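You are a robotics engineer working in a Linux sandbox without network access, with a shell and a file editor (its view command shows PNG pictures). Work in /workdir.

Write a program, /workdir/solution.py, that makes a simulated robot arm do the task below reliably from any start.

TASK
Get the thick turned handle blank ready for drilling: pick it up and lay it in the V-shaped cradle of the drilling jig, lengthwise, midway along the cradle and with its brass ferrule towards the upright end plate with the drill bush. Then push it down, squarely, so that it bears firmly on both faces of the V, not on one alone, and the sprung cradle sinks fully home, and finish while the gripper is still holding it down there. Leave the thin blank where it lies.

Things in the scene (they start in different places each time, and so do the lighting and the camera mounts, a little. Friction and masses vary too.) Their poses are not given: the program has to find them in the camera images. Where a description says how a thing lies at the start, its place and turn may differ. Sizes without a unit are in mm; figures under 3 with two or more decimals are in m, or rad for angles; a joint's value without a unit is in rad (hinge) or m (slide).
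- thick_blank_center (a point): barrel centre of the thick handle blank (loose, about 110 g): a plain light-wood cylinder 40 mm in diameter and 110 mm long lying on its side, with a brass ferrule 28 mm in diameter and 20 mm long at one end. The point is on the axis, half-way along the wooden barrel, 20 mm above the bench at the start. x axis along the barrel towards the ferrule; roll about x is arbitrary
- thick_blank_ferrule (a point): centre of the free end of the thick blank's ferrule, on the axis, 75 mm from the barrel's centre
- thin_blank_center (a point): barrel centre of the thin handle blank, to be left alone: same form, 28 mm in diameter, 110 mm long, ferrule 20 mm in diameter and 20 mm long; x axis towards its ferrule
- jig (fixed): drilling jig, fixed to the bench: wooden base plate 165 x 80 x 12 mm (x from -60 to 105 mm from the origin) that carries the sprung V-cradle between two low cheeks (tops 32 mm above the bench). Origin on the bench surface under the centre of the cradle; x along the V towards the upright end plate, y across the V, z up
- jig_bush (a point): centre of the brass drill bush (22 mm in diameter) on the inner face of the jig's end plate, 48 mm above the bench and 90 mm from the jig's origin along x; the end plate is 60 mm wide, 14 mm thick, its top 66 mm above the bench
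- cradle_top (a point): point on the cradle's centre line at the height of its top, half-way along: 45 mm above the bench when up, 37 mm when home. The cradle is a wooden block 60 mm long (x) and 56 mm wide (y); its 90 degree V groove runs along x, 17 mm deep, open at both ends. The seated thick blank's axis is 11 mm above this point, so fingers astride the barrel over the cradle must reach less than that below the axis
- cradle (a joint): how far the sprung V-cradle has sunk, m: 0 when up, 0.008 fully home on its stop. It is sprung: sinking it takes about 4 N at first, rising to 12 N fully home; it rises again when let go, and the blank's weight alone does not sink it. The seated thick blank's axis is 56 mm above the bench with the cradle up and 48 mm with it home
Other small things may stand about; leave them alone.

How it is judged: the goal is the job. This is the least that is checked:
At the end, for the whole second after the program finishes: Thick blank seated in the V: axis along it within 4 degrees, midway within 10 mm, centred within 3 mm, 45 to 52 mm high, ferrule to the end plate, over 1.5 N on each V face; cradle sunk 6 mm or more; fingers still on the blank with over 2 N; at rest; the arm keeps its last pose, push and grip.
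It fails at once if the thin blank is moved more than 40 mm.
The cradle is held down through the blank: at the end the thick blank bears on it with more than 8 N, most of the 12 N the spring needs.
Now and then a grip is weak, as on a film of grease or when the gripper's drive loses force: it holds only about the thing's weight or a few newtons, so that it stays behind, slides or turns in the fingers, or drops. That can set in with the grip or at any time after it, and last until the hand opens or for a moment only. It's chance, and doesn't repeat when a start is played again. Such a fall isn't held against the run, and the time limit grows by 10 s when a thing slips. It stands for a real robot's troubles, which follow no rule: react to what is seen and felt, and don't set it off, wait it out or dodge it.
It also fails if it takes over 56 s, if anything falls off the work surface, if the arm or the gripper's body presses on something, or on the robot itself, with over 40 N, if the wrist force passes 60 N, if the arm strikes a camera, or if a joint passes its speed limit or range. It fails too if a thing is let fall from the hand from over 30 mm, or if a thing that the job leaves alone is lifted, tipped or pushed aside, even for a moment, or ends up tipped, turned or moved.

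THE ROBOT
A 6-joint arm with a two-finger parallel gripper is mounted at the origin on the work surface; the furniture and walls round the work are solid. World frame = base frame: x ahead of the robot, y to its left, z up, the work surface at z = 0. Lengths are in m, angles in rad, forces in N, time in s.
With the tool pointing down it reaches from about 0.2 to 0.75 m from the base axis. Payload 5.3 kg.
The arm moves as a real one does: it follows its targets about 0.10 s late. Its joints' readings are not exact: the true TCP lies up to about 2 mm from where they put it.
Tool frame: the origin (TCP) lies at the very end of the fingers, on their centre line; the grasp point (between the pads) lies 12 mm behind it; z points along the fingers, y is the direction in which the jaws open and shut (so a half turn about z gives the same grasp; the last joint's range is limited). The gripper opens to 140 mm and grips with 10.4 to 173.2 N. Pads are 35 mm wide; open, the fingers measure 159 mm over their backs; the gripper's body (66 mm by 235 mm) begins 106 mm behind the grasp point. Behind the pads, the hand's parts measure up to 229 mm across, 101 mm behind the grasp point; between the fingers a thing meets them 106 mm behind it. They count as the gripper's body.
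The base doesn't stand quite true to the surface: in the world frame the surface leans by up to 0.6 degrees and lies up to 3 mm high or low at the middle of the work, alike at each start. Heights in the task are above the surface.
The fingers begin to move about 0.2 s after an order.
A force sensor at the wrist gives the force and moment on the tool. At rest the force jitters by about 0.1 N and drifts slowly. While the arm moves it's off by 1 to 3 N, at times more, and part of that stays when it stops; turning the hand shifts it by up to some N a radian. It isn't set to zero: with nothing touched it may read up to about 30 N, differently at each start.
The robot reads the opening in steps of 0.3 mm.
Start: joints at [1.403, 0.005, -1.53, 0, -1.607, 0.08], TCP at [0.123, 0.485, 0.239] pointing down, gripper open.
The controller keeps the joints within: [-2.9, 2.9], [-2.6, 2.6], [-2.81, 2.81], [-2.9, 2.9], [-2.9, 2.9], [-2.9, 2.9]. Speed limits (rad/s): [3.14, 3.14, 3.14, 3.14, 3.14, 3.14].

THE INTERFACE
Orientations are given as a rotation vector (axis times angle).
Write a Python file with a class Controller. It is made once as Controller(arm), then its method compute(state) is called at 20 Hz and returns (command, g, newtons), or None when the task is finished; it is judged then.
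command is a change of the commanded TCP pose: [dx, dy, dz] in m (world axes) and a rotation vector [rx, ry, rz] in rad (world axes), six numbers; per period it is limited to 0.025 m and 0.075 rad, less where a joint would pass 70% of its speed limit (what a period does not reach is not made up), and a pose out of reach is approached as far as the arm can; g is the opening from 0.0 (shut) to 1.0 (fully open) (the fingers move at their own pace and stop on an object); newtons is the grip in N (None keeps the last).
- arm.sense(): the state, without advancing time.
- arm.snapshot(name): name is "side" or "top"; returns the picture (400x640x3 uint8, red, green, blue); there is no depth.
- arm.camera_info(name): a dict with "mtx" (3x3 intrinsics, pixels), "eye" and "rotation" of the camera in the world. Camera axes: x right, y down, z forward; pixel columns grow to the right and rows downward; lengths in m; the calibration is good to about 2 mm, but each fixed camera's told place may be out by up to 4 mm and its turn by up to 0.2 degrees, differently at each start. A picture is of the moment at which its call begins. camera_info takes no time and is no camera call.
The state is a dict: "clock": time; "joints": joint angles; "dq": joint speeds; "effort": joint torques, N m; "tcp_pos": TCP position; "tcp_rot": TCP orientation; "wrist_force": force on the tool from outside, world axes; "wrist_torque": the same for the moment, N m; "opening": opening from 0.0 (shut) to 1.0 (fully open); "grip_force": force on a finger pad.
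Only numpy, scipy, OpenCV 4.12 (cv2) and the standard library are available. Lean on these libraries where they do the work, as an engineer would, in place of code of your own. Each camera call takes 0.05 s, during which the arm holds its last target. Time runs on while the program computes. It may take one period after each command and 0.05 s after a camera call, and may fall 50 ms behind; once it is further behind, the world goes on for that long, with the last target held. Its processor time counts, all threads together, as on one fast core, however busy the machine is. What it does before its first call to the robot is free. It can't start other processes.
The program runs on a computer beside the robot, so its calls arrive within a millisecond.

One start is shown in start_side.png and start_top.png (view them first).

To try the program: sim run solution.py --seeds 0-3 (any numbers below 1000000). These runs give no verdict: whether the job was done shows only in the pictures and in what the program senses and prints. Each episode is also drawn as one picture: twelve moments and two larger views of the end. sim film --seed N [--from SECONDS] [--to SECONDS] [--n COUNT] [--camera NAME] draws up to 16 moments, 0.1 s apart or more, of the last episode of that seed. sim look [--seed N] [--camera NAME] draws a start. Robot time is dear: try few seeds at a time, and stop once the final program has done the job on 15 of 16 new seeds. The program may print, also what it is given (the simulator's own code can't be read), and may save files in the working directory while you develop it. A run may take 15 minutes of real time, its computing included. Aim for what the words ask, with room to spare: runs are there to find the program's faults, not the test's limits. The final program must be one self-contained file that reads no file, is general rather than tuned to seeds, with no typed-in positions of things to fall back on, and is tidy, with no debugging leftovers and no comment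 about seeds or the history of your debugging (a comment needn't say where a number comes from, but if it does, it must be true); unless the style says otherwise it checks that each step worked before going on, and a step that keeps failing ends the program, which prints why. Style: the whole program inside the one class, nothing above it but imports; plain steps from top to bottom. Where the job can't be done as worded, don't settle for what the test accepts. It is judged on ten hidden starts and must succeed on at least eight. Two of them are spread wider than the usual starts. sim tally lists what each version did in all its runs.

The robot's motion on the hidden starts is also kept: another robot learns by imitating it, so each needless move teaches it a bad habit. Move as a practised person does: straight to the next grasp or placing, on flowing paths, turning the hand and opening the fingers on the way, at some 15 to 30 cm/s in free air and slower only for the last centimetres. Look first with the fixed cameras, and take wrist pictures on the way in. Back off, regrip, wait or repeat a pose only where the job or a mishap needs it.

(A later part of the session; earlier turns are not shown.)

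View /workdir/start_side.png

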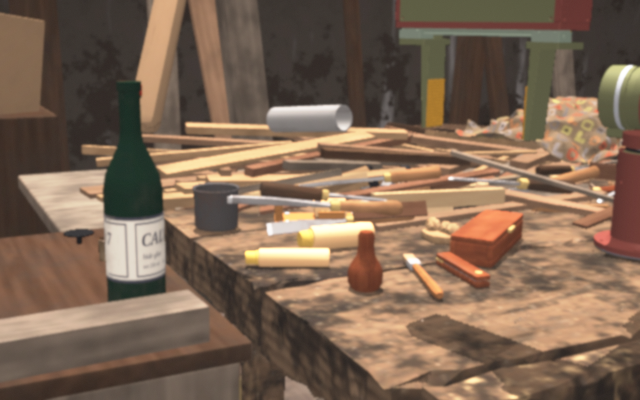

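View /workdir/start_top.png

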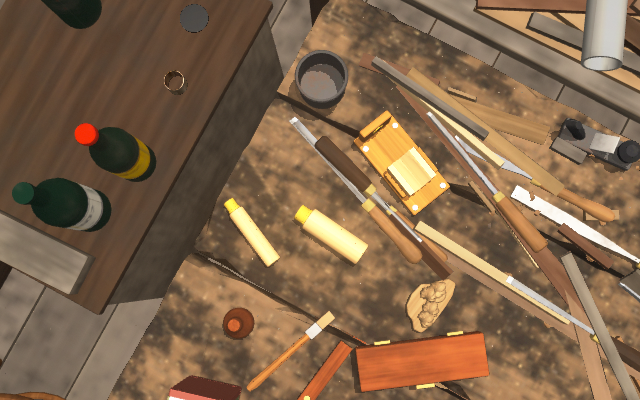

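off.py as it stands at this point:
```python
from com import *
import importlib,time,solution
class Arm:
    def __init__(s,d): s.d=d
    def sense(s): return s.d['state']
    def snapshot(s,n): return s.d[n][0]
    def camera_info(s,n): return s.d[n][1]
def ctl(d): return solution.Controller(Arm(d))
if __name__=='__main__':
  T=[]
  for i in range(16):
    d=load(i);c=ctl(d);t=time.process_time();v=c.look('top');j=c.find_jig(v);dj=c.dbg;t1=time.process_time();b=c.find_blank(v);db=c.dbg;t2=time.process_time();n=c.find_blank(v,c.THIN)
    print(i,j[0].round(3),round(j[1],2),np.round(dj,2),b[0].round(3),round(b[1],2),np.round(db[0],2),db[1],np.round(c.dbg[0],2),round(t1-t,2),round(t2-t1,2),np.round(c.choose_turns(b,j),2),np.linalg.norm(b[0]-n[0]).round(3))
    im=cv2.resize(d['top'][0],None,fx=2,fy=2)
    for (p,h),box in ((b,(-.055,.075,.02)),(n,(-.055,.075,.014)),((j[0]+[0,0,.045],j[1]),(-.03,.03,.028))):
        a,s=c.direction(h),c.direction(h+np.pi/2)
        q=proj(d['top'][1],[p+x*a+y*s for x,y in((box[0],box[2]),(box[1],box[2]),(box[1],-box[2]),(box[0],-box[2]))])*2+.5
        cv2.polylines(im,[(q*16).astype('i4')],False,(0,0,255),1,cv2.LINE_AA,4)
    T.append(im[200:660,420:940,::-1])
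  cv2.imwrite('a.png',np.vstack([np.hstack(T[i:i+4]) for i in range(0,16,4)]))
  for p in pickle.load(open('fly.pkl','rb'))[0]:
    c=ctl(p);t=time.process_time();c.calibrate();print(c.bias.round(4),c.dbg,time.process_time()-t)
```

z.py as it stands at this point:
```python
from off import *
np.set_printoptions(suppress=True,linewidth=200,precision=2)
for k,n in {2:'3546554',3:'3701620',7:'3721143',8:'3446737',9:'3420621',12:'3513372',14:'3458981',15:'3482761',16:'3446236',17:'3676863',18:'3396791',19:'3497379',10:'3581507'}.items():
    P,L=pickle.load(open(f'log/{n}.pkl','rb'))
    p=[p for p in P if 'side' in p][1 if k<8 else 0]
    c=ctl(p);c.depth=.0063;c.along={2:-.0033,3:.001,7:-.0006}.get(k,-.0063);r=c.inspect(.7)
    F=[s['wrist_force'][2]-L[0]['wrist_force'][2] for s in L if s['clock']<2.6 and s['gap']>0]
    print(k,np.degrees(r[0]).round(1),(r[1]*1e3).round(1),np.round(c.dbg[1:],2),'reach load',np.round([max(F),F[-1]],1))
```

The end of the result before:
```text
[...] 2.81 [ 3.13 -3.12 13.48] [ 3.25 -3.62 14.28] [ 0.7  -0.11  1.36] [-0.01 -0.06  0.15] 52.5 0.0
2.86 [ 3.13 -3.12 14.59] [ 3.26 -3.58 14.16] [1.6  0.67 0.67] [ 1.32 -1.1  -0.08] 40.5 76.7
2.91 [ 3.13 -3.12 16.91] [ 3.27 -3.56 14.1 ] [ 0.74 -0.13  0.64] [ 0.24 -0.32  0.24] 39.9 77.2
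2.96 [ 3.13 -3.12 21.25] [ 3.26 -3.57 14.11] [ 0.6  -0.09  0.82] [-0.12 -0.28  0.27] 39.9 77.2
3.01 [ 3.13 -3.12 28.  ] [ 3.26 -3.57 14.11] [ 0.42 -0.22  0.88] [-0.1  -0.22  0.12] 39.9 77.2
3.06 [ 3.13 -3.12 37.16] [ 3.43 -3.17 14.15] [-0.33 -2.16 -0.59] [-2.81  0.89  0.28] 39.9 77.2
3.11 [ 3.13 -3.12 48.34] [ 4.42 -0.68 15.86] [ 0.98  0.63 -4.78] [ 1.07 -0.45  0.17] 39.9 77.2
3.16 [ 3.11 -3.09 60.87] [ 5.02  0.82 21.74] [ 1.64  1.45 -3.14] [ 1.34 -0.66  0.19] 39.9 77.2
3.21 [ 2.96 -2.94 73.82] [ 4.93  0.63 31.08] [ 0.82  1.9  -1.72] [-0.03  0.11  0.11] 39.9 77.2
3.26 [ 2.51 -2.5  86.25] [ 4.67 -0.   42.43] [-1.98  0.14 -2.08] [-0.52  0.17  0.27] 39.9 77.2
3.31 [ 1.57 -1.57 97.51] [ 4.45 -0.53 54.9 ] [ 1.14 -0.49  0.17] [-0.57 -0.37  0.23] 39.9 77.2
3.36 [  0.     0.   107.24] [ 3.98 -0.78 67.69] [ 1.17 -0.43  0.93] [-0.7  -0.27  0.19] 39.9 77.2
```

```bash
cd /workdir; cp solution.py v3.py; cat solution.py wrap.txt > d8.py; cat >> d8.py <<'E'

_B3=Controller
class Controller(_B3):
    def run(s):
        lo=s.pos; j=s.find_jig(s.look('top'))
        yield from super().run()
        yield from s.ease_off(); yield from s.wait(4)
        b=yield from s.look_again(lo,j)
        print('ALONG',round((b[0]-j[0])@s.direction(j[1])*1e3,1))
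E
sim run d8.py --seeds 14 | grep -E 'ALONG|Push|insp|seed'; sim run d8.py --seeds 7 | grep -E 'ALONG|Push|insp|seed'
python3 - <<'E'
from off import *
T=[]
for n in '3458981','3721143':
    P,L=pickle.load(open(f'log/{n}.pkl','rb'))
    T.append(cv2.resize(P[-1]['top'][0][100:240,330:480,::-1],None,fx=4,fy=4,interpolation=cv2.INTER_CUBIC))
cv2.imwrite('a.png',np.hstack(T))
E
sed -i '/self\.dbg/d' solution.py; awk 'length>120{print FNR": "length}' solution.py; cat solution.py
```

View /workdir/a.png

```text
seed 14: ran (15.14 s, 0.29 s of it while the program computed)
      t 7.09 z 0.131 insp -2.4 deg -6.7 mm 0.06 0.15
    Push 21.0 N, sideways 3.1 N, 0.1 mm over home.
    ALONG 4.4
seed 14 drawn, picture: /workdir/pics/film_60_14.png
seed 7: ran (12.57 s, 0.32 s of it while the program computed)
      t 5.34 z 0.125 insp -2.6 deg 0.2 mm 0.06 0.18
    Push 20.1 N, sideways 1.3 N, 0.1 mm over home.
    ALONG -2.8
seed 7 drawn, picture: /workdir/pics/film_61_7.png
197: 127
200: 126
242: 122
426: 122
429: 122
import itertools

import cv2
import numpy as np
from scipy import ndimage, optimize
from scipy.spatial.transform import Rotation


class Controller:
    """Lays the thick handle blank in the jig's V-cradle and holds it down there.

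    The steps are generators that yield one command per period and return whether they worked.
    A pose of a thing is (point, heading), as the top camera sees it.
    """

    # The robot and its installation
    DT = 0.05
    STROKE = 0.140
    WRIST_OFFSET = 0.040                    # of the TCP from the plane of the arm
    TWIST_LIMIT = 2.86                      # last joint
    PLATE = (0.031, 0.1105, 0.243)          # hand's white top: half sizes, height over the TCP
    BENCH = (-0.0029, 0.0063, 0.0012)       # z = a + b x + c y, measured by touch

    # The things
    THICK, THIN = (0.020, 0.014), (0.014, 0.010)    # radii of barrel and ferrule
    FERRULE = 0.065                         # its middle, from the barrel's centre
    SCREWS = np.array([[-0.050, -0.030], [-0.050, 0.030], [0.080, -0.032], [0.080, 0.032]])
    SCREW_HEIGHT, SCREW_RADIUS = 0.014, 0.005
    AXIS_UP, AXIS_HOME = 0.056, 0.048       # seated blank's axis over the bench

    # The way of working
    DEPTH = 0.007                           # finger ends below the blank's axis
    BALANCE = 0.006                         # grip towards the ferrule, the heavier end
    GRIP, LIGHT_GRIP, PUSH = 80.0, 10.4, 19.0
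    SPEED, TURN_RATE = 0.27, 1.3
    CLEAR, TRAVEL = 0.115, 0.148            # TCP heights that pass over the tools on the bench

    def __init__(self, arm):
        self.arm = arm
        self.state = arm.sense()
        self.pos = self.state["tcp_pos"].copy()                 # the commanded pose and grip
        self.rot = Rotation.from_rotvec(self.state["tcp_rot"])
        self.yaw = self.shoulder(self.pos) - self.state["joints"][5]
        self.gap, self.newtons = self.STROKE, self.GRIP
        self.bias = np.zeros(3)             # where the top camera puts a thing, less where it is
        self.along = self.depth = 0.0       # held barrel's centre, ahead of and over the TCP
        self.zero = self.state["wrist_force"]                   # the reading with nothing touched
        self.steps = self.run()

    def compute(self, state):
        self.state = state
        return next(self.steps, None)

    def run(self):
        lookout = self.pos
        view = self.look("top")
        jig = self.find_jig(view)
        if jig is None:
            print("Stopped: the jig is not to be seen.")
            return
        blank = first = self.find_blank(view, jig)
        offset = self.BALANCE
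        for attempt in range(4):
            if attempt:
                blank = yield from self.look_again(lookout, jig)
            if blank is None:
                print("Stopped: the thick blank is not to be seen.")
                return
            pick_yaw, place_yaw = self.choose_turns(blank, jig)
            if not (yield from self.reach(blank, pick_yaw, offset, careful=attempt > 0)):
                # Try an end of the barrel: first the one towards the free place where it started.
                inwards = (first[0] - blank[0]) @ self.direction(blank[1])
                offset = np.copysign(0.045, inwards if offset == self.BALANCE else -offset)
                continue
            if not (yield from self.fetch(blank, jig, place_yaw)):
                continue
            if (yield from self.seat(jig)):
                print("Done: the blank is held down in the cradle.")
                return
        print("Stopped: four tries did not seat the blank.")

    # ----------------------------------------------------------------- steps

    def reach(self, blank, yaw, offset, careful):
        """Bring the fingers astride the barrel; by feel where a fall may have left it among other things."""
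        centre, heading = blank
        grasp = centre - self.bias + offset * self.direction(heading) - [0, 0, self.DEPTH]
        self.gap = (0.054 if careful else 0.060) + 0.04 * abs(np.sin(yaw - heading))
        if careful:
            legs = [(self.above(grasp, self.TRAVEL), yaw, self.SPEED), (self.above(grasp, self.CLEAR), yaw, 0.15),
                    (grasp, yaw, 0.035)]
        else:
            legs = [(self.above(grasp, self.CLEAR), yaw, self.SPEED), (grasp + [0, 0, 0.02], yaw, self.SPEED),
                    (grasp, yaw, 0.1)]
        self.zero = self.state["wrist_force"]
        calibrated = False
        for command in self.path(legs):
            yield command
            if not calibrated and self.distance(grasp) < 0.08:
                calibrated = True
                self.calibrate()
            if self.load()[2] > 12:
                yield from self.recoil()
                if self.state["tcp_pos"][2] > centre[2]:
                    print("The fingers met something on the way down.")
                    return False
                break
        return True

    def fetch(self, blank, jig, yaw):
        """Grip the blank and carry it to the cradle; a grip that fades at the lift is made anew."""
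        grasp, pick_yaw = self.pos, self.yaw
        for _ in range(3):
            if not (yield from self.grip(blank[0] - self.bias, blank[1])):
                return False
            if np.linalg.norm(self.seat_place(jig) - self.pos) < 0.004 and abs(yaw - self.yaw) < 0.03:
                return True                                     # it fell into its place
            outcome, pitch = yield from self.carry(jig, yaw)
            if outcome == "arrived":
                return True
            print(f"The blank was not carried over: {outcome}.")
            if outcome == "dropped":
                return False
            laid = yield from self.put_back(grasp, pick_yaw, blank[1], pitch)
            if not laid or outcome != "weak grip":
                return False
            self.gap = 0.056
            yield from self.wait(8)
        return False

    def grip(self, centre, heading):
        """Close the fingers on the barrel that lies there; True if they then have it between them."""
        self.zero = self.state["wrist_force"]
        self.gap, self.newtons = 0.0, self.GRIP
        for _ in range(16):
            yield from self.wait(1)
            if self.firm():
                break
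        offset = centre - self.state["tcp_pos"]
        self.along, self.depth = offset @ self.direction(heading), offset[2]
        if not self.holding():
            print("The fingers did not close on the barrel.")
        return self.holding()

    def carry(self, jig, yaw):
        """Arch over the tools and down to the V, looking on the way; returns (outcome, blank's pitch)."""
        start, turn = self.pos, yaw - self.yaw
        end = self.seat_place(jig)
        legs = [(self.above(start + share * (end - start), height), self.yaw + share * turn, self.SPEED)
                for share, height in ((0, self.CLEAR), (0.25, self.TRAVEL), (0.75, self.TRAVEL), (1, self.CLEAR))]
        legs += [(end + [0, 0, 0.015], yaw, 0.2), (end + [0, 0, 0.001], yaw, 0.06)]
        calibrated, inspected, weak, readings = False, False, 0, []
        for command in self.path(legs):
            yield command
            weak = weak + 1 if self.state["grip_force"] < 0.85 * self.GRIP else 0
            if not self.holding():
                return "dropped", 0.0
            if weak > 2 and self.distance(start) < 0.01 < self.distance(end):
                return "weak grip", 0.0
            if self.state["tcp_pos"][2] > end[2] + 0.006:
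                readings.append(self.state["wrist_force"])
            if not calibrated and self.distance(end) < 0.08:
                calibrated = True
                self.calibrate()
            elif (not inspected and self.distance(end) < 0.025 and abs(yaw - self.yaw) < 0.2
                  and self.state["tcp_pos"][2] > 0.1):
                inspected = True
                pitch, slide = self.inspect(jig[1])
                if abs(pitch) > 0.45:
                    yield from self.recoil()
                    return "turned in the fingers", pitch
                if abs(pitch) > 0.1 or abs(slide) > 0.006:
                    print("The blank has shifted in the fingers.")
                    self.along += slide
                    end = self.seat_place(jig) + [0, 0, 0.004 + 0.04 * abs(pitch)]
                    yield from self.path([(self.above(end, self.pos[2]), yaw, 0.1), (end, yaw, 0.1)])
                    readings = [self.state["wrist_force"]]
                    break
        self.zero = np.median(readings[-4:], axis=0)
        return "arrived", 0.0

    def seat(self, jig):
        """Push the blank home; if it gives or sits badly, let it settle in the V and grip it anew."""
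        axis = self.direction(jig[1])
        for _ in range(4):
            if (yield from self.push(jig)) and abs(self.along) < 0.015:
                return True
            if not self.holding():
                print("The blank has left the fingers.")
                return False
            centre = self.above(self.state["tcp_pos"] + self.along * axis, self.AXIS_UP)
            grasp = centre + self.BALANCE * axis - [0, 0, self.DEPTH]
            yield from self.ease_off()
            self.gap = 0.052
            yield from self.wait(4)
            if self.distance(grasp) > 0.01:
                yield from self.path([(self.above(point, self.AXIS_UP + 0.005), self.yaw, 0.1) for point in (self.pos, grasp)])
            yield from self.path([(grasp, self.yaw, 0.05)])
            for _ in range(30):                                 # the joints creep the last millimetres
                if np.linalg.norm(self.state["tcp_pos"] - grasp) < 0.002 and abs(self.state["tcp_pos"][2] - grasp[2]) < 0.001:
                    break
                yield from self.wait(1)
            if not (yield from self.grip(centre, jig[1])):
                return False
        return False

    def push(self, jig):
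        """Sink the cradle onto its stop, giving way sideways until both faces of the V bear."""
        home = self.seat_place(jig) - [0, 0, self.AXIS_UP - self.AXIS_HOME]
        axis, across = self.direction(jig[1]), self.direction(jig[1] + np.pi / 2)
        steady = weak = 0
        for _ in range(100):
            down, sideways = self.load()[2], self.load() @ across
            error = self.state["tcp_pos"] - home
            weak = 0 if self.firm() else weak + 1
            if weak > 3 or self.depth - error[2] > 0.0085:      # any deeper, the fingers near the cradle
                print("The blank gives in the fingers.")
                return False
            square = abs(sideways) < max(0.17 * down, 1.2)
            steady = steady + 1 if square and down > self.PUSH - 2 and not weak else 0
            if steady == 4:
                break
            sink = 0 if steady else np.clip(0.0011 * (self.PUSH - down), 0, 0.015)
            slide = 0 if square or down < 2 else np.clip(0.0012 * sideways, -0.007, 0.007)
            draw = np.clip(-200 * error @ axis, -0.7, 0.7) * sink
            yield self.step(self.pos + (slide * across + draw * axis - [0, 0, sink]) * self.DT)
        print(f"Push {down:.1f} N, sideways {sideways:.1f} N, {1000 * error[2]:.1f} mm over home.")
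        return steady == 4 and error[2] < 0.001

    def ease_off(self):
        """Rise until the hand follows, so that the cradle comes up gently."""
        height = self.state["tcp_pos"][2]
        for _ in range(12):
            if self.load()[2] < 2 or self.state["tcp_pos"][2] > height + 0.001:
                return
            yield self.step(self.pos + [0, 0, 0.04 * self.DT])

    def put_back(self, grasp, yaw, heading, pitch):
        """Lay the blank where it was taken, in a light grip; if it hangs, tip it flat over its low end."""
        arm = self.along + (0.075 if pitch < 0 else -0.055)
        arc = [grasp + arm * (1 - np.cos(angle)) * self.direction(heading)
               + [0, 0, -arm * np.sin(angle) - self.THICK[0] * (1 - np.cos(angle))] for angle in np.linspace(pitch, 0, 6)]
        legs = [(arc[0] + [0, 0, 0.02], yaw, 0.15)] + [(point, yaw, 0.04) for point in arc]
        if pitch:
            high = self.TRAVEL + arc[0][2] - grasp[2]
            legs[:0] = [(self.above(self.pos, high), self.yaw, self.SPEED), (self.above(arc[0], high), yaw, self.SPEED)]
        for command in self.path(legs):
            yield command
            if self.distance(arc[0]) < 0.01 and self.pos[2] < arc[0][2] + 0.02:
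                self.newtons = self.LIGHT_GRIP
            if not self.holding() or self.load()[2] > 25:
                yield from self.recoil()
                return False
        return True

    def look_again(self, lookout, jig):
        """Let go, get out of the top camera's way and find the blank once it lies still."""
        self.gap = 0.056
        if self.holding():
            yield from self.wait(6)
        yaw = self.shoulder(lookout) - np.clip(self.shoulder(self.pos) - self.yaw, -2.5, 2.5)
        yield from self.path([(self.above(self.pos, max(self.TRAVEL, self.pos[2])), self.yaw, self.SPEED),
                              (lookout, yaw, self.SPEED)])
        blank = None
        for _ in range(8):
            before, blank = blank, self.find_blank(self.look("top"), jig)
            if before and blank and np.linalg.norm(blank[0] - before[0]) < 0.001:
                break
            yield from self.wait(2)
        return blank

    # --------------------------------------------------------------- feeling

    def load(self):
        return self.state["wrist_force"] - self.zero

    def holding(self):
        return 0.035 < self.state["opening"] * self.STROKE < 0.046

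    def firm(self):
        """The pads lie flat on the barrel with the full grip."""
        return (abs(self.state["opening"] * self.STROKE - 0.0395) < 0.0015
                and self.state["grip_force"] > 0.85 * self.GRIP)

    def distance(self, point):
        """Of the TCP from the point, seen from above."""
        return np.hypot(*(self.state["tcp_pos"] - point)[:2])

    # ---------------------------------------------------------------- motion

    def step(self, pos, yaw=None):
        """The command that takes the target towards this pose, the hand square to the bench."""
        self.yaw = self.yaw if yaw is None else yaw
        lean = Rotation.from_rotvec([self.BENCH[2], -self.BENCH[1], 0])
        turn = (lean * Rotation.from_euler("xz", [np.pi, self.yaw]) * self.rot.inv()).as_rotvec()
< truncated lines 311-318 >
... _ in range(periods):
            yield self.step(self.pos)

    def recoil(self):
        """Take the target, which runs ahead of the hand, back to just over it."""
        pos = self.state["tcp_pos"] + [0, 0, 0.002]
        for _ in range(3):
            yield self.step(pos)

    def path(self, legs):
        """Flow through (position, yaw, speed) legs with rounded corners, taking up any new camera bias."""
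        poses = np.array([[*self.pos, self.yaw]] + [[*pos, yaw] for pos, yaw, _ in legs])
        change = np.diff(poses, axis=0)
        spans = np.maximum(np.linalg.norm(change[:, :3], axis=1) / [leg[2] for leg in legs],
                           np.abs(change[:, 3]) / self.TURN_RATE)
        knots = np.r_[0, np.cumsum(spans)]
        window = np.hanning(12)[1:-1]
        times = self.DT * np.arange(2 - len(window), knots[-1] / self.DT + len(window))
        track = np.transpose([np.convolve(np.interp(times, knots, column), window / window.sum(), "valid")
                              for column in poses.T])
        planned, trim = self.bias, np.zeros(3)
        index, clock = 0, self.arm.sense()["clock"]
        while index < len(track) - 1:
            now = self.arm.sense()["clock"]
            index = min(index + (2 if now - clock > 1.5 * self.DT else 1), len(track) - 1)  # make up a picture's time
            clock = now
            trim += 0.3 * (planned - self.bias - trim)
            yield self.step(track[index, :3] + trim, track[index, 3])

    def choose_turns(self, blank, jig):
        """Hand yaws for picking and placing: the least turning that the last joint allows.

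        Where its range falls short, the pick is made a little askew and the closing pads square the blank.
        """
        options = []
        for flip in (0, np.pi):
            yaws, excess = [], []
            for place, heading in (blank, jig):
                twist = (self.shoulder(place) - heading - flip + np.pi) % (2 * np.pi) - np.pi
                allowed = np.clip(twist, -self.TWIST_LIMIT, self.TWIST_LIMIT)
                yaws.append(self.shoulder(place) - allowed)
                excess.append(abs(twist - allowed))
            turning = abs(yaws[0] - self.yaw) + abs(yaws[1] - yaws[0])
            options.append((turning + 100 * excess[0] + 2000 * excess[1], yaws))
        return min(options)[1]

    def seat_place(self, jig):
        """Where the TCP is when the held blank just lies in the raised cradle."""
        return self.above(jig[0] - self.bias - self.along * self.direction(jig[1]), self.AXIS_UP - self.depth)

    def shoulder(self, pos):
        """The first joint's angle with the TCP at pos, pointing down."""
        return np.arctan2(pos[1], pos[0]) + np.arcsin(self.WRIST_OFFSET / np.hypot(*pos[:2]))

    def above(self, points, height):
        """The points at that height over the bench."""
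        xy = np.asarray(points)[..., :2]
        return np.concatenate([xy, (self.BENCH[0] + xy @ self.BENCH[1:] + height)[..., None]], axis=-1)

    @staticmethod
    def direction(heading):
        return np.array([np.cos(heading), np.sin(heading), 0.0])

    # ---------------------------------------------------------------- vision

    def look(self, name):
        """A picture, as the maps that the searches use, with its camera."""
        info = self.arm.camera_info(name)
        picture = self.arm.snapshot(name)
        red, green, blue = cv2.split(picture.astype(np.float32))
        saturation = cv2.cvtColor(picture, cv2.COLOR_RGB2HSV)[..., 1] / np.float32(255)
        return {"eye": np.asarray(info["eye"]),
                "matrix": info["mtx"] @ Rotation.from_rotvec(info["rotation"]).as_matrix().T,
                "grey": cv2.GaussianBlur(1 - saturation, (0, 0), 0.7),
                "light": cv2.GaussianBlur(np.log(green + 20), (0, 0), 0.8),
                "green": (green - red) / (green + red + 20),
                "yellow": (green - blue) / (np.maximum(red, green) + 10)}

    @staticmethod
    def sample(view, name, points):
        pixels = (points - view["eye"]) @ view["matrix"].T
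        where = [pixels[..., 1] / pixels[..., 2], pixels[..., 0] / pixels[..., 2]]
        return ndimage.map_coordinates(view[name], where, order=1, mode="nearest")

    def contrast(self, view, name, points, normals, reach):
        """How much higher the map is just inside an outline than just outside it, point by point."""
        return self.sample(view, name, points - reach * normals) - self.sample(view, name, points + reach * normals)

    def locate(self, view, pixel, height):
        """The point at that height over the bench that shows at this pixel."""
        ray = np.linalg.solve(view["matrix"], [*pixel, 1.0])
        normal = np.array([-self.BENCH[1], -self.BENCH[2], 1.0])
        return view["eye"] + ray * (self.BENCH[0] + height - view["eye"] @ normal) / (ray @ normal)

    @staticmethod
    def refine(score, start, scale):
        """Climb to the nearest peak of the score; returns the parameters and the score there."""
        count = len(start)
        fit = optimize.minimize(lambda x: -score(start + x * scale), np.zeros(count), method="Nelder-Mead",
                                options={"initial_simplex": np.eye(count + 1, count, -1), "xatol": 0.03, "fatol": 1})
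        return start + fit.x * scale, -fit.fun

    def find_jig(self, view):
        """The jig's pose, from the grey screws on its orange plate; None if not seen."""
        spots = cv2.morphologyEx(view["grey"], cv2.MORPH_TOPHAT, np.ones((11, 11), np.uint8))
        _, _, stats, centres = cv2.connectedComponentsWithStats(np.uint8(spots > 0.3))
        small = (stats[:, cv2.CC_STAT_AREA] > 8) & (stats[:, 2:4].max(axis=1) < 10)
        heads = [self.locate(view, pixel, self.SCREW_HEIGHT)[:2] for pixel in centres[small]]
        ring = np.array([self.direction(angle) for angle in np.arange(16) * np.pi / 8])
        bare = np.array([[x, y] for x in (-0.048, 0.045, 0.06, 0.075) for y in (-0.018, 0, 0.018)])

        def on_jig(pose, points, height):
            cos, sin = np.cos(pose[2]), np.sin(pose[2])
            return self.above(pose[:2] + points @ [[cos, sin], [-sin, cos]], height)

        def screws(pose):
            rims = on_jig(pose, self.SCREWS, self.SCREW_HEIGHT)[:, None] + self.SCREW_RADIUS * ring
            return np.maximum(self.contrast(view, "grey", rims, ring, 0.0015), 0).mean()

        def plate(pose):
            return 1 - np.median(self.sample(view, "grey", on_jig(pose, bare, 0.012)))

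        def cradle(pose):
            return np.median(self.sample(view, "grey", on_jig(pose, np.mgrid[-2:3, -2:3].reshape(2, -1).T * 0.01, 0.045)))

        guesses = []
        for (a, b), (p, q) in itertools.product(itertools.permutations(heads, 2), itertools.combinations(self.SCREWS, 2)):
            if abs(np.hypot(*(b - a)) - np.hypot(*(q - p))) < 0.003:
                heading = np.arctan2(*(b - a)[::-1]) - np.arctan2(*(q - p)[::-1])
                guesses.append(np.r_[a - on_jig(np.r_[0, 0, heading], p, 0)[:2], heading])
        if not guesses:
            return None
        best = max(guesses, key=lambda pose: screws(pose) * plate(pose) * cradle(pose))
        pose, match = self.refine(screws, best, [0.001, 0.001, 0.01])
        return (self.above(pose, 0), pose[2]) if match > 0.15 and plate(pose) > 0.3 else None

    def blank_match(self, view, centres, axes, radii, reach):
        """How well the picture shows blanks at these poses: a light outline with a yellow ferrule."""
        centres, axes = np.atleast_2d(centres)[:, None], np.atleast_2d(axes)[:, None]
        sight = view["eye"] - centres
        side = np.cross(axes, sight)
        side /= np.linalg.norm(side, axis=-1, keepdims=True)
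        bulge = np.cross(axes, side) * np.sign((axes * sight).sum(axis=-1, keepdims=True))
        barrel, ferrule = radii
        # Each point: its place along the axis, sideways and round an end's rim; its normal, along and sideways.
        flanks = [[x, s * (barrel if x < 0.055 else ferrule), 0, 0, s]
                  for x in [*np.linspace(-0.05, 0.05, 11), 0.061, 0.066, 0.071] for s in (-1, 1)]
        ends = [[x, r * np.sin(t), np.sign(x) * r * np.cos(t), np.sign(x), 0]
                for x, r in ((-0.055, barrel), (0.075, ferrule)) for t in np.linspace(-0.8, 0.8, 6)]
        outline = np.transpose(flanks + ends)[..., None]
        points = centres + outline[0] * axes + outline[1] * side + outline[2] * bulge
        edges = np.tanh(self.contrast(view, "light", points, outline[3] * axes + outline[4] * side, reach) / 0.5)
        left, right = np.maximum(edges[:, :len(flanks)].reshape(len(edges), -1, 2).mean(axis=1).T, 0.001)
        yellow = self.sample(view, "yellow", centres + np.array([[-0.04], [0], [0.04], [self.FERRULE]]) * axes)
        brass = np.clip((yellow[:, 3] - yellow[:, :3].max(axis=1)) / 0.08, 0, 1)
        return (3 * np.sqrt(left * right) + edges[:, len(flanks):].mean(axis=1)) / 4 * brass

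    def find_blank(self, view, jig):
        """The thick blank's pose, on the bench or in the cradle; None if not seen."""
        spots = cv2.GaussianBlur(view["yellow"], (0, 0), 3.5) - cv2.GaussianBlur(view["yellow"], (0, 0), 10)
        peaks = np.argwhere(spots == cv2.dilate(spots, np.ones((11, 11), np.uint8)))
        headings = np.arange(120) * np.pi / 60
        axes = np.array([self.direction(heading) for heading in headings])
        guesses = []
        for pixel in peaks[np.argsort(-spots[tuple(peaks.T)])[:20], ::-1]:
            centres = self.locate(view, pixel, self.THICK[0]) - self.FERRULE * axes
            scores = self.blank_match(view, centres, axes, self.THICK, 0.004)
            guesses.append((scores.max(), *centres[scores.argmax(), :2], headings[scores.argmax()]))

        def fit(guess, radii):
            def score(pose):
                return self.blank_match(view, self.above(pose, radii[0]), self.direction(pose[2]), radii, 0.002)[0]
            return self.refine(score, np.array(guess), [0.002, 0.002, 0.03])

        fits = [fit(guess[1:], self.THICK) for guess in sorted(guesses)[-3:]]
        for pose, match in sorted(fits, key=lambda found: -found[1]):
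            if match > max(0.35, 0.9 * fit(pose, self.THIN)[1]):
                return self.resting_place(view, self.above(pose, self.THICK[0]), pose[2], jig)
        return None

    def resting_place(self, view, centre, heading, jig):
        """A blank seen over the jig lies higher along the line of sight: in the V, or on the plate."""
        def raised(height):
            point = centre + (view["eye"] - centre) * (height - self.THICK[0]) / (view["eye"] - centre)[2]
            return point, Rotation.from_euler("z", -jig[1]).apply(point - jig[0])

        point, (x, y, _) = raised(self.AXIS_UP)
        if abs(x) < 0.035 and abs(y) < 0.01 and abs(np.sin(heading - jig[1])) < 0.15:
            return point - y * self.direction(jig[1] + np.pi / 2), jig[1] + np.pi * (np.cos(heading - jig[1]) < 0)
        point, (x, y, _) = raised(0.012 + self.THICK[0])
        return (point if -0.06 < x < 0.105 and abs(y) < 0.05 else centre), heading

    def calibrate(self):
        """Measure the top camera's bias from where it shows the hand's white top plate."""
        state = self.arm.sense()
        view = self.look("top")
        width, length, height = self.PLATE
        flanks = [[s * width, e * y, -height, s, 0, 0]
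                  for s in (-1, 1) for e in (-1, 1) for y in np.linspace(0.07, 0.105, 8)]
        ends = [[x, e * length, -height, 0, e, 0] for e in (-1, 1) for x in np.linspace(-0.027, 0.027, 16)]
        outline, hand = np.array(flanks + ends), Rotation.from_rotvec(state["tcp_rot"])
        points, normals = state["tcp_pos"] + hand.apply(outline[:, :3]), hand.apply(outline[:, 3:])

        def score(shift):
            edge = points + np.insert(shift, 2, 0, axis=-1)[..., None, :]
            white = self.sample(view, "grey", edge - 0.004 * normals) > 0.88
            edges = white * np.maximum(self.contrast(view, "grey", edge, normals, 0.0012), 0)
            return np.sqrt(edges[..., :len(flanks)].mean(axis=-1) * edges[..., len(flanks):].mean(axis=-1))

        shifts = np.mgrid[-12:13, -12:13].reshape(2, -1).T * 0.001
        shift, match = self.refine(score, shifts[score(shifts).argmax()], 0.0005)
        if match > 0.07:
            self.bias = np.r_[shift, 0]

    def inspect(self, heading):
        """From the side camera: how far the held blank has pitched (ferrule up) and slid along its axis."""
        state = self.arm.sense()
        view = self.look("side")
        hand = Rotation.from_rotvec(state["tcp_rot"]).as_matrix()
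        axis, up = hand[:, 0] * np.sign(hand[:, 0] @ self.direction(heading)), -hand[:, 2]
        near = hand[:, 1] * np.sign(hand[:, 1] @ (view["eye"] - state["tcp_pos"]))
        plane = np.array([axis, up])
        sight = view["eye"] - state["tcp_pos"]
        slant = (sight @ axis) / (sight @ near)

        # The end of the near, green finger gives this camera's bias.
        tip = np.array([[s * 0.0175 + 0.008 * slant * (s * slant > 0), z, s, 0]
                        for s in (-1, 1) for z in np.linspace(0.003, 0.02, 5)]
                       + [[x, 0, 0, -1] for x in np.linspace(-0.014, 0.014, 8)])

        def finger(shift):
            edge = state["tcp_pos"] + 0.0295 * near + (tip[:, :2] + shift[..., None, :]) @ plane
            return self.contrast(view, "green", edge, tip[:, 2:] @ plane, 0.0025).mean(axis=-1)

        shifts = np.mgrid[-14:15:2, -14:15:2].reshape(2, -1).T * 0.001
        shift, finger_match = self.refine(finger, shifts[finger(shifts).argmax()], 0.001)

        # The yellow ferrule, swung about the grip, gives the blank's place.
        pivot = state["tcp_pos"] + shift @ plane + self.depth * up
        rims = {1: abs(slant) * self.THICK[1], -1: -slant * self.THICK[int(slant > 0)]}     # how the ends bulge in view
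        box = np.array([[x, s * self.THICK[1], 0, s] for s in (-1, 1) for x in (-0.006, -0.002, 0.002, 0.006)]
                       + [[e * 0.01 + 0.9 * rims[e], z, e, 0] for e in (-1, 1) for z in (-0.008, -0.003, 0.003, 0.008)])

        def ferrule(pose):
            cos, sin = np.cos(pose[..., :1]), np.sin(pose[..., :1])
            frame = np.stack([cos * axis + sin * up, cos * up - sin * axis], axis=-2)
            middle = pivot + (self.FERRULE + self.along + pose[..., 1:]) * frame[..., 0, :]
            edge = middle[..., None, :] + box[:, :2] @ frame
            return np.minimum(self.contrast(view, "yellow", edge, box[:, 2:] @ frame, 0.003), 0.2).mean(axis=-1)

        poses = np.mgrid[-1.6:0.81:0.04, -0.021:0.022:0.003].reshape(2, -1).T
        pose, match = self.refine(ferrule, poses[ferrule(poses).argmax()], [0.02, 0.001])
        if finger_match < 0.025 or match < 0.11:
            print("The side camera does not show the held blank clearly; going on by feel.")
            return 0.0, 0.0
        return pose
```

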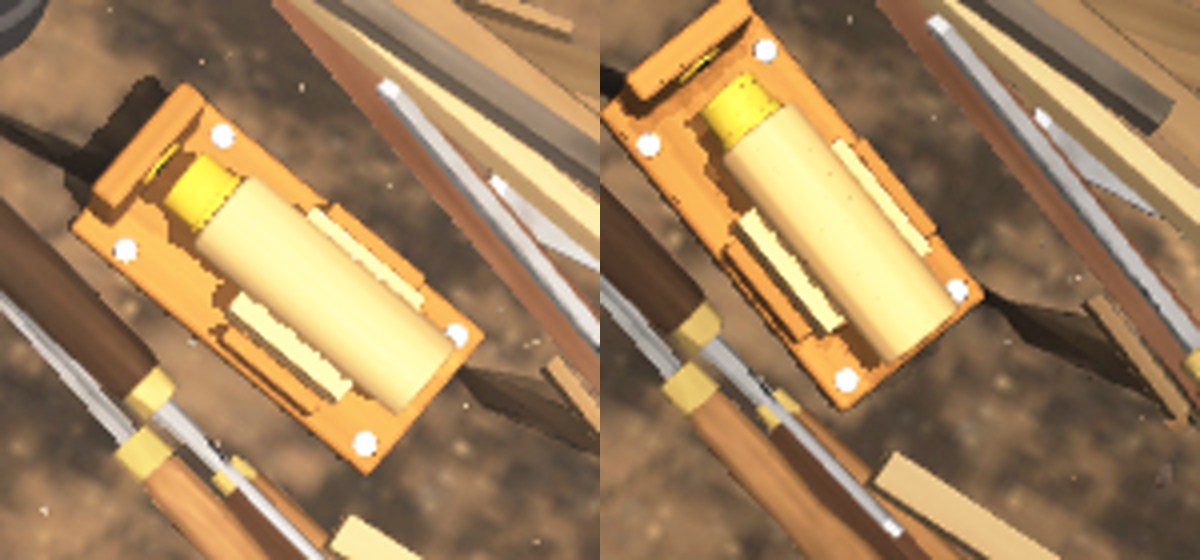

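```bash
cd /workdir; python3 - <<'E'
s=open('solution.py').read()
def rep(a,b):
    global s
    assert a in s,a
    s=s.replace(a,b)
rep('''        return pose
''' if False else '''            return 0.0, 0.0
        return pose
''','''            return 0.0, 0.0
        return (pitch if abs(pitch) > 0.1 else 0.0), (slide if abs(slide) > 0.005 + 0.006 * abs(slant) else 0.0)
''')
rep("pose, match = self.refine(ferrule,","(pitch, slide), match = self.refine(ferrule,")
rep('''        """From the side camera: how far the held blank has pitched (ferrule up) and slid along its axis."""''',
'''        """From the side camera: how far the held blank has pitched (ferrule up) and slid along its axis.

        What is too small to be told from the picture's noise is given as zero.
        """''')
rep("if abs(pitch) > 0.1 or abs(slide) > 0.006:","if pitch or slide:")
rep('''                yield from self.path([(self.above(point, self.AXIS_UP + 0.005), self.yaw, 0.1) for point in (self.pos, grasp)])
''','''                over = self.above([self.pos, grasp], self.AXIS_UP + 0.005)
                yield from self.path([(point, self.yaw, 0.1) for point in over])
''')
rep('''                if np.linalg.norm(self.state["tcp_pos"] - grasp) < 0.002 and abs(self.state["tcp_pos"][2] - grasp[2]) < 0.001:
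''','''                if self.distance(grasp) < 0.002 and abs(self.state["tcp_pos"][2] - grasp[2]) < 0.001:
''')
rep('''               + [0, 0, -arm * np.sin(angle) - self.THICK[0] * (1 - np.cos(angle))] for angle in np.linspace(pitch, 0, 6)]''',
'''               + [0, 0, -arm * np.sin(angle) - self.THICK[0] * (1 - np.cos(angle))]
               for angle in np.linspace(pitch, 0, 6)]''')
rep('''        def on_jig(pose''','''        block = 0.01 * np.mgrid[-2:3, -2:3].reshape(2, -1).T

        def on_jig(pose''')
rep('''for y in (-0.018, 0, 0.018)])

        block''','''for y in (-0.018, 0, 0.018)])
        block''')
rep("np.mgrid[-2:3, -2:3].reshape(2, -1).T * 0.01, 0.045","block, 0.045")
rep('''        for (a, b), (p, q) in itertools.product(itertools.permutations(heads, 2), itertools.combinations(self.SCREWS, 2)):''',
'''        pairs = itertools.product(itertools.permutations(heads, 2), itertools.combinations(self.SCREWS, 2))
        for (a, b), (p, q) in pairs:''')
rep('''        print(f"Push {down:.1f} N, sideways {sideways:.1f} N, {1000 * error[2]:.1f} mm over home.")
        return steady == 4 and error[2] < 0.001
''','''        seated = steady == 4 and error[2] < 0.001
        print(f"The blank sits {'home' if seated else 'badly'}: push {down:.1f} N, "
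              f"sideways {sideways:.1f} N, {1000 * error[2]:.1f} mm high.")
        return seated
''')
rep('''    The steps are generators that yield one command per period and return whether they worked.''','''    The steps are generators that yield one command per period and return how they went.''')
open('solution.py','w').write(s)
E
awk 'length>120{print FNR": "length}' solution.py; sim run solution.py --seeds 100-107 | grep -v printed:
```

```text
seed 100: ran (9.61 s, 0.06 s of it while the program computed)
  peaks (forces smoothed over 0.04 s; joint_speed as a share of its limit): {'wrist_N': 18.5, 'joint_speed': 0.53}
    The blank sits home: push 20.2 N, sideways 0.9 N, 0.1 mm high.
    Done: the blank is held down in the cradle.
seed 101: ran (7.92 s, 0.07 s of it while the program computed)
  peaks (forces smoothed over 0.04 s; joint_speed as a share of its limit): {'wrist_N': 17.47, 'joint_speed': 0.37}
    The blank sits home: push 19.6 N, sideways 0.9 N, 0.1 mm high.
    Done: the blank is held down in the cradle.
seed 102: ran (7.57 s, 0.07 s of it while the program computed)
  peaks (forces smoothed over 0.04 s; joint_speed as a share of its limit): {'wrist_N': 17.4, 'joint_speed': 0.53}
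    The blank sits home: push 20.0 N, sideways 0.5 N, 0.1 mm high.
    Done: the blank is held down in the cradle.
seed 103: ran (7.97 s, 0.07 s of it while the program computed)
  peaks (forces smoothed over 0.04 s; joint_speed as a share of its limit): {'wrist_N': 21.5, 'joint_speed': 0.52}
    The blank sits home: push 22.5 N, sideways 3.7 N, 0.1 mm high.
    Done: the blank is held down in the cradle.
seed 104: ran (7.35 s, 0.05 s of it while the program computed)
  peaks (forces smoothed over 0.04 s; joint_speed as a share of its limit): {'wrist_N': 18.19, 'joint_speed': 0.16}
    The blank sits home: push 20.3 N, sideways 1.2 N, 0.1 mm high.
    Done: the blank is held down in the cradle.
seed 105: ran (7.22 s, 0.07 s of it while the program computed)
  peaks (forces smoothed over 0.04 s; joint_speed as a share of its limit): {'wrist_N': 17.83, 'joint_speed': 0.18}
    The blank sits home: push 20.2 N, sideways 3.0 N, 0.1 mm high.
    Done: the blank is held down in the cradle.
seed 106: ran (7.76 s, 0.06 s of it while the program computed)
  peaks (forces smoothed over 0.04 s; joint_speed as a share of its limit): {'wrist_N': 19.39, 'joint_speed': 0.51}
    The blank sits home: push 20.4 N, sideways 1.8 N, 0.2 mm high.
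    Done: the blank is held down in the cradle.
seed 107: ran (8.82 s, 0.07 s of it while the program computed)
  peaks (forces smoothed over 0.04 s; joint_speed as a share of its limit): {'wrist_N': 15.37, 'joint_speed': 0.53}
    The blank sits home: push 17.9 N, sideways 0.6 N, 0.1 mm high.
    Done: the blank is held down in the cradle.
seed 100 drawn, picture: /workdir/pics/film_69_100.png
seed 101 drawn, picture: /workdir/pics/film_69_101.png
seed 102 drawn, picture: /workdir/pics/film_69_102.png
seed 103 drawn, picture: /workdir/pics/film_69_103.png
seed 104 drawn, picture: /workdir/pics/film_69_104.png
seed 105 drawn, picture: /workdir/pics/film_69_105.png
seed 106 drawn, picture: /workdir/pics/film_69_106.png
seed 107 drawn, picture: /workdir/pics/film_69_107.png
8 run
```

```bash
cd /workdir; sim run solution.py --seeds 108-115 | grep -v -e printed: -e drawn; sim tally | tail -8; sim film --seed 100 --from 1.5 --to 9 --n 16 --camera side | tail -1 | awk '{print $2}' | xargs -I{} cp {} a.png
```

View /workdir/pics/film_69_100.png

```text
seed 108: ran (7.3 s, 0.05 s of it while the program computed)
  peaks (forces smoothed over 0.04 s; joint_speed as a share of its limit): {'wrist_N': 21.29, 'joint_speed': 0.36}
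    The blank sits home: push 23.6 N, sideways 0.4 N, 0.0 mm high.
    Done: the blank is held down in the cradle.
seed 109: ran (7.36 s, 0.06 s of it while the program computed)
  peaks (forces smoothed over 0.04 s; joint_speed as a share of its limit): {'wrist_N': 16.77, 'joint_speed': 0.46}
    The blank sits home: push 18.3 N, sideways 0.6 N, 0.1 mm high.
    Done: the blank is held down in the cradle.
seed 110: ran (9.05 s, 0.05 s of it while the program computed)
  peaks (forces smoothed over 0.04 s; joint_speed as a share of its limit): {'wrist_N': 18.45, 'joint_speed': 0.42}
    The blank sits home: push 20.7 N, sideways 0.5 N, 0.1 mm high.
    Done: the blank is held down in the cradle.
seed 111: ran (7.3 s, 0.05 s of it while the program computed)
  peaks (forces smoothed over 0.04 s; joint_speed as a share of its limit): {'wrist_N': 18.81, 'joint_speed': 0.54}
    The blank sits home: push 20.4 N, sideways 0.9 N, 0.1 mm high.
    Done: the blank is held down in the cradle.
seed 112: ran (8.15 s)
  peaks (forces smoothed over 0.04 s; joint_speed as a share of its limit): {'wrist_N': 14.85, 'joint_speed': 0.51}
    The blank sits home: push 17.8 N, sideways 0.5 N, 0.1 mm high.
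    Done: the blank is held down in the cradle.
seed 113: ran (7.4 s, 0.05 s of it while the program computed)
  peaks (forces smoothed over 0.04 s; joint_speed as a share of its limit): {'wrist_N': 18.3, 'joint_speed': 0.31}
    The blank sits home: push 21.0 N, sideways 1.6 N, 0.2 mm high.
    Done: the blank is held down in the cradle.
seed 114: ran (7.51 s, 0.06 s of it while the program computed)
  peaks (forces smoothed over 0.04 s; joint_speed as a share of its limit): {'wrist_N': 23.01, 'joint_speed': 0.53}
    The blank sits home: push 24.5 N, sideways -0.6 N, -0.0 mm high.
    Done: the blank is held down in the cradle.
seed 115: ran (7.66 s, 0.06 s of it while the program computed)
  peaks (forces smoothed over 0.04 s; joint_speed as a share of its limit): {'wrist_N': 17.45, 'joint_speed': 0.46}
    The blank sits home: push 20.4 N, sideways 0.6 N, 0.1 mm high.
    Done: the blank is held down in the cradle.
8 run
version 20, d3.py: 1 runs, on seeds 5; peak wrist force 26 N, highest fall 73 mm, largest shift of a thing to be left alone 0 mm
version 21, d5.py: 1 runs, on seeds 6; peak wrist force 19 N, highest fall 1 mm, largest shift of a thing to be left alone 0 mm
version 22, d3.py: 1 runs, on seeds 5; peak wrist force 23 N, highest fall 77 mm, largest shift of a thing to be left alone 0 mm
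version 23, d5.py: 1 runs, on seeds 6; peak wrist force 29 N, highest fall 0 mm, largest shift of a thing to be left alone 0 mm
version 24, dev.py: 6 runs, on seeds 14-19; peak wrist force 20 N, highest fall 0 mm, largest shift of a thing to be left alone 0 mm
version 25, d7.py: 1 runs, on seeds 12; peak wrist force 17 N, highest fall 0 mm, largest shift of a thing to be left alone 0 mm
version 26, d8.py: 2 runs, on seeds 7,14; peak wrist force 20 N, highest fall 1 mm, largest shift of a thing to be left alone 0 mm
version 27, solution.py as it stands: 16 runs, on seeds 100-115; peak wrist force 23 N, highest fall 0 mm, largest shift of a thing to be left alone 0 mm
```

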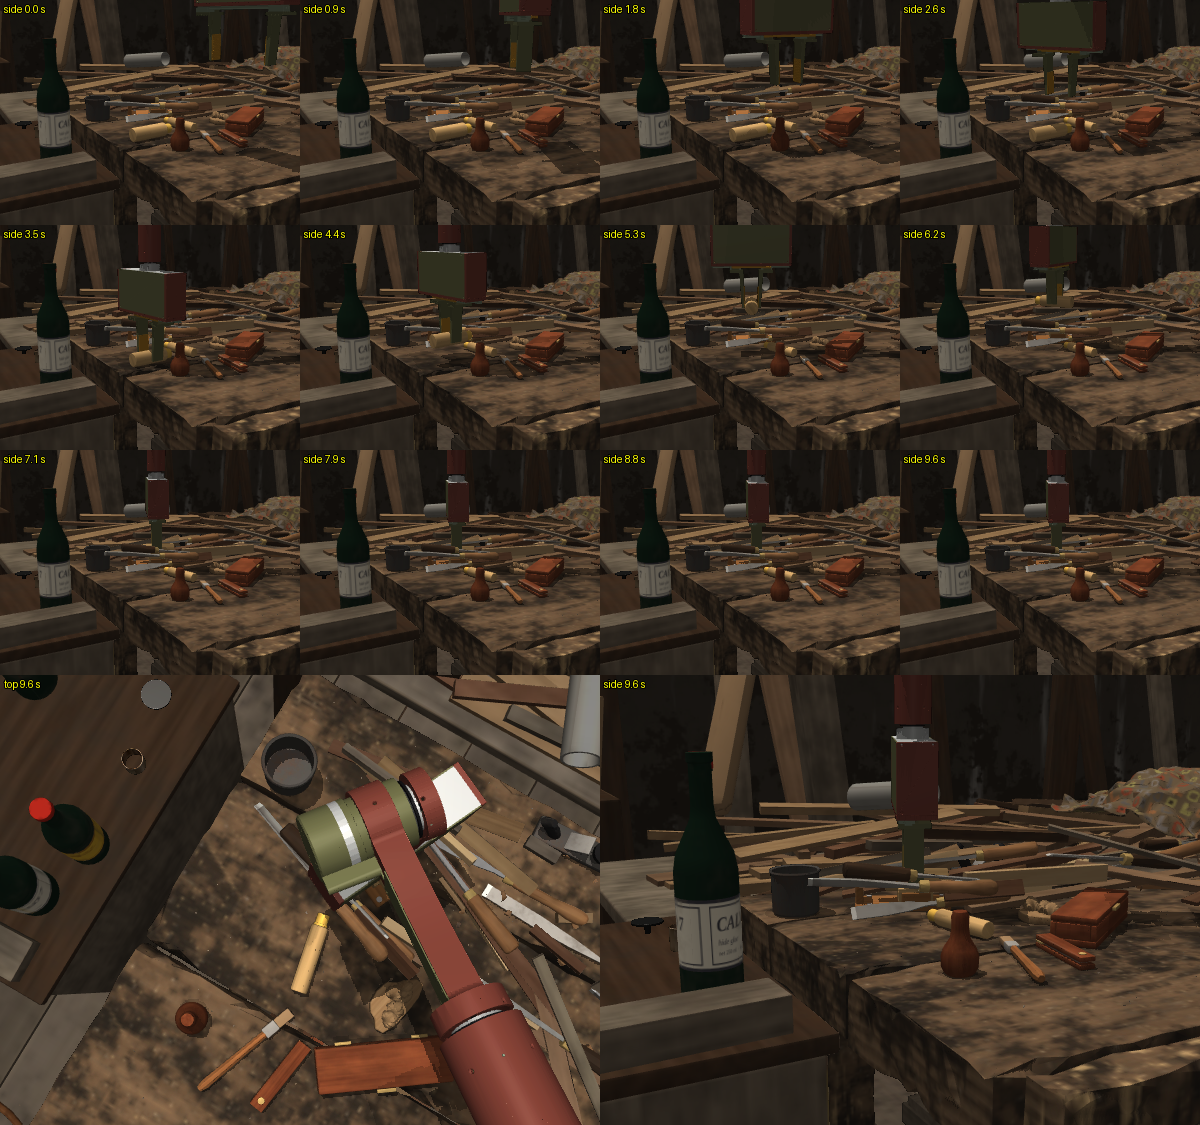

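```bash
cd /workdir; grep -nE 'dbg|seed|pickle|open\(' solution.py; rm -rf d[0-9].py dev.py v[23].py z*.py *.txt fly.* grab.py small.py touch.py mont.py off.py com.py tr.py stress.py a.png b.png m_*.png cap log __pycache__; ls; sim tally | tail -1
```

```text
pics
solution.py
start_side.png
start_top.png
version 27, solution.py as it stands: 16 runs, on seeds 100-115; peak wrist force 23 N, highest fall 0 mm, largest shift of a thing to be left alone 0 mm
```

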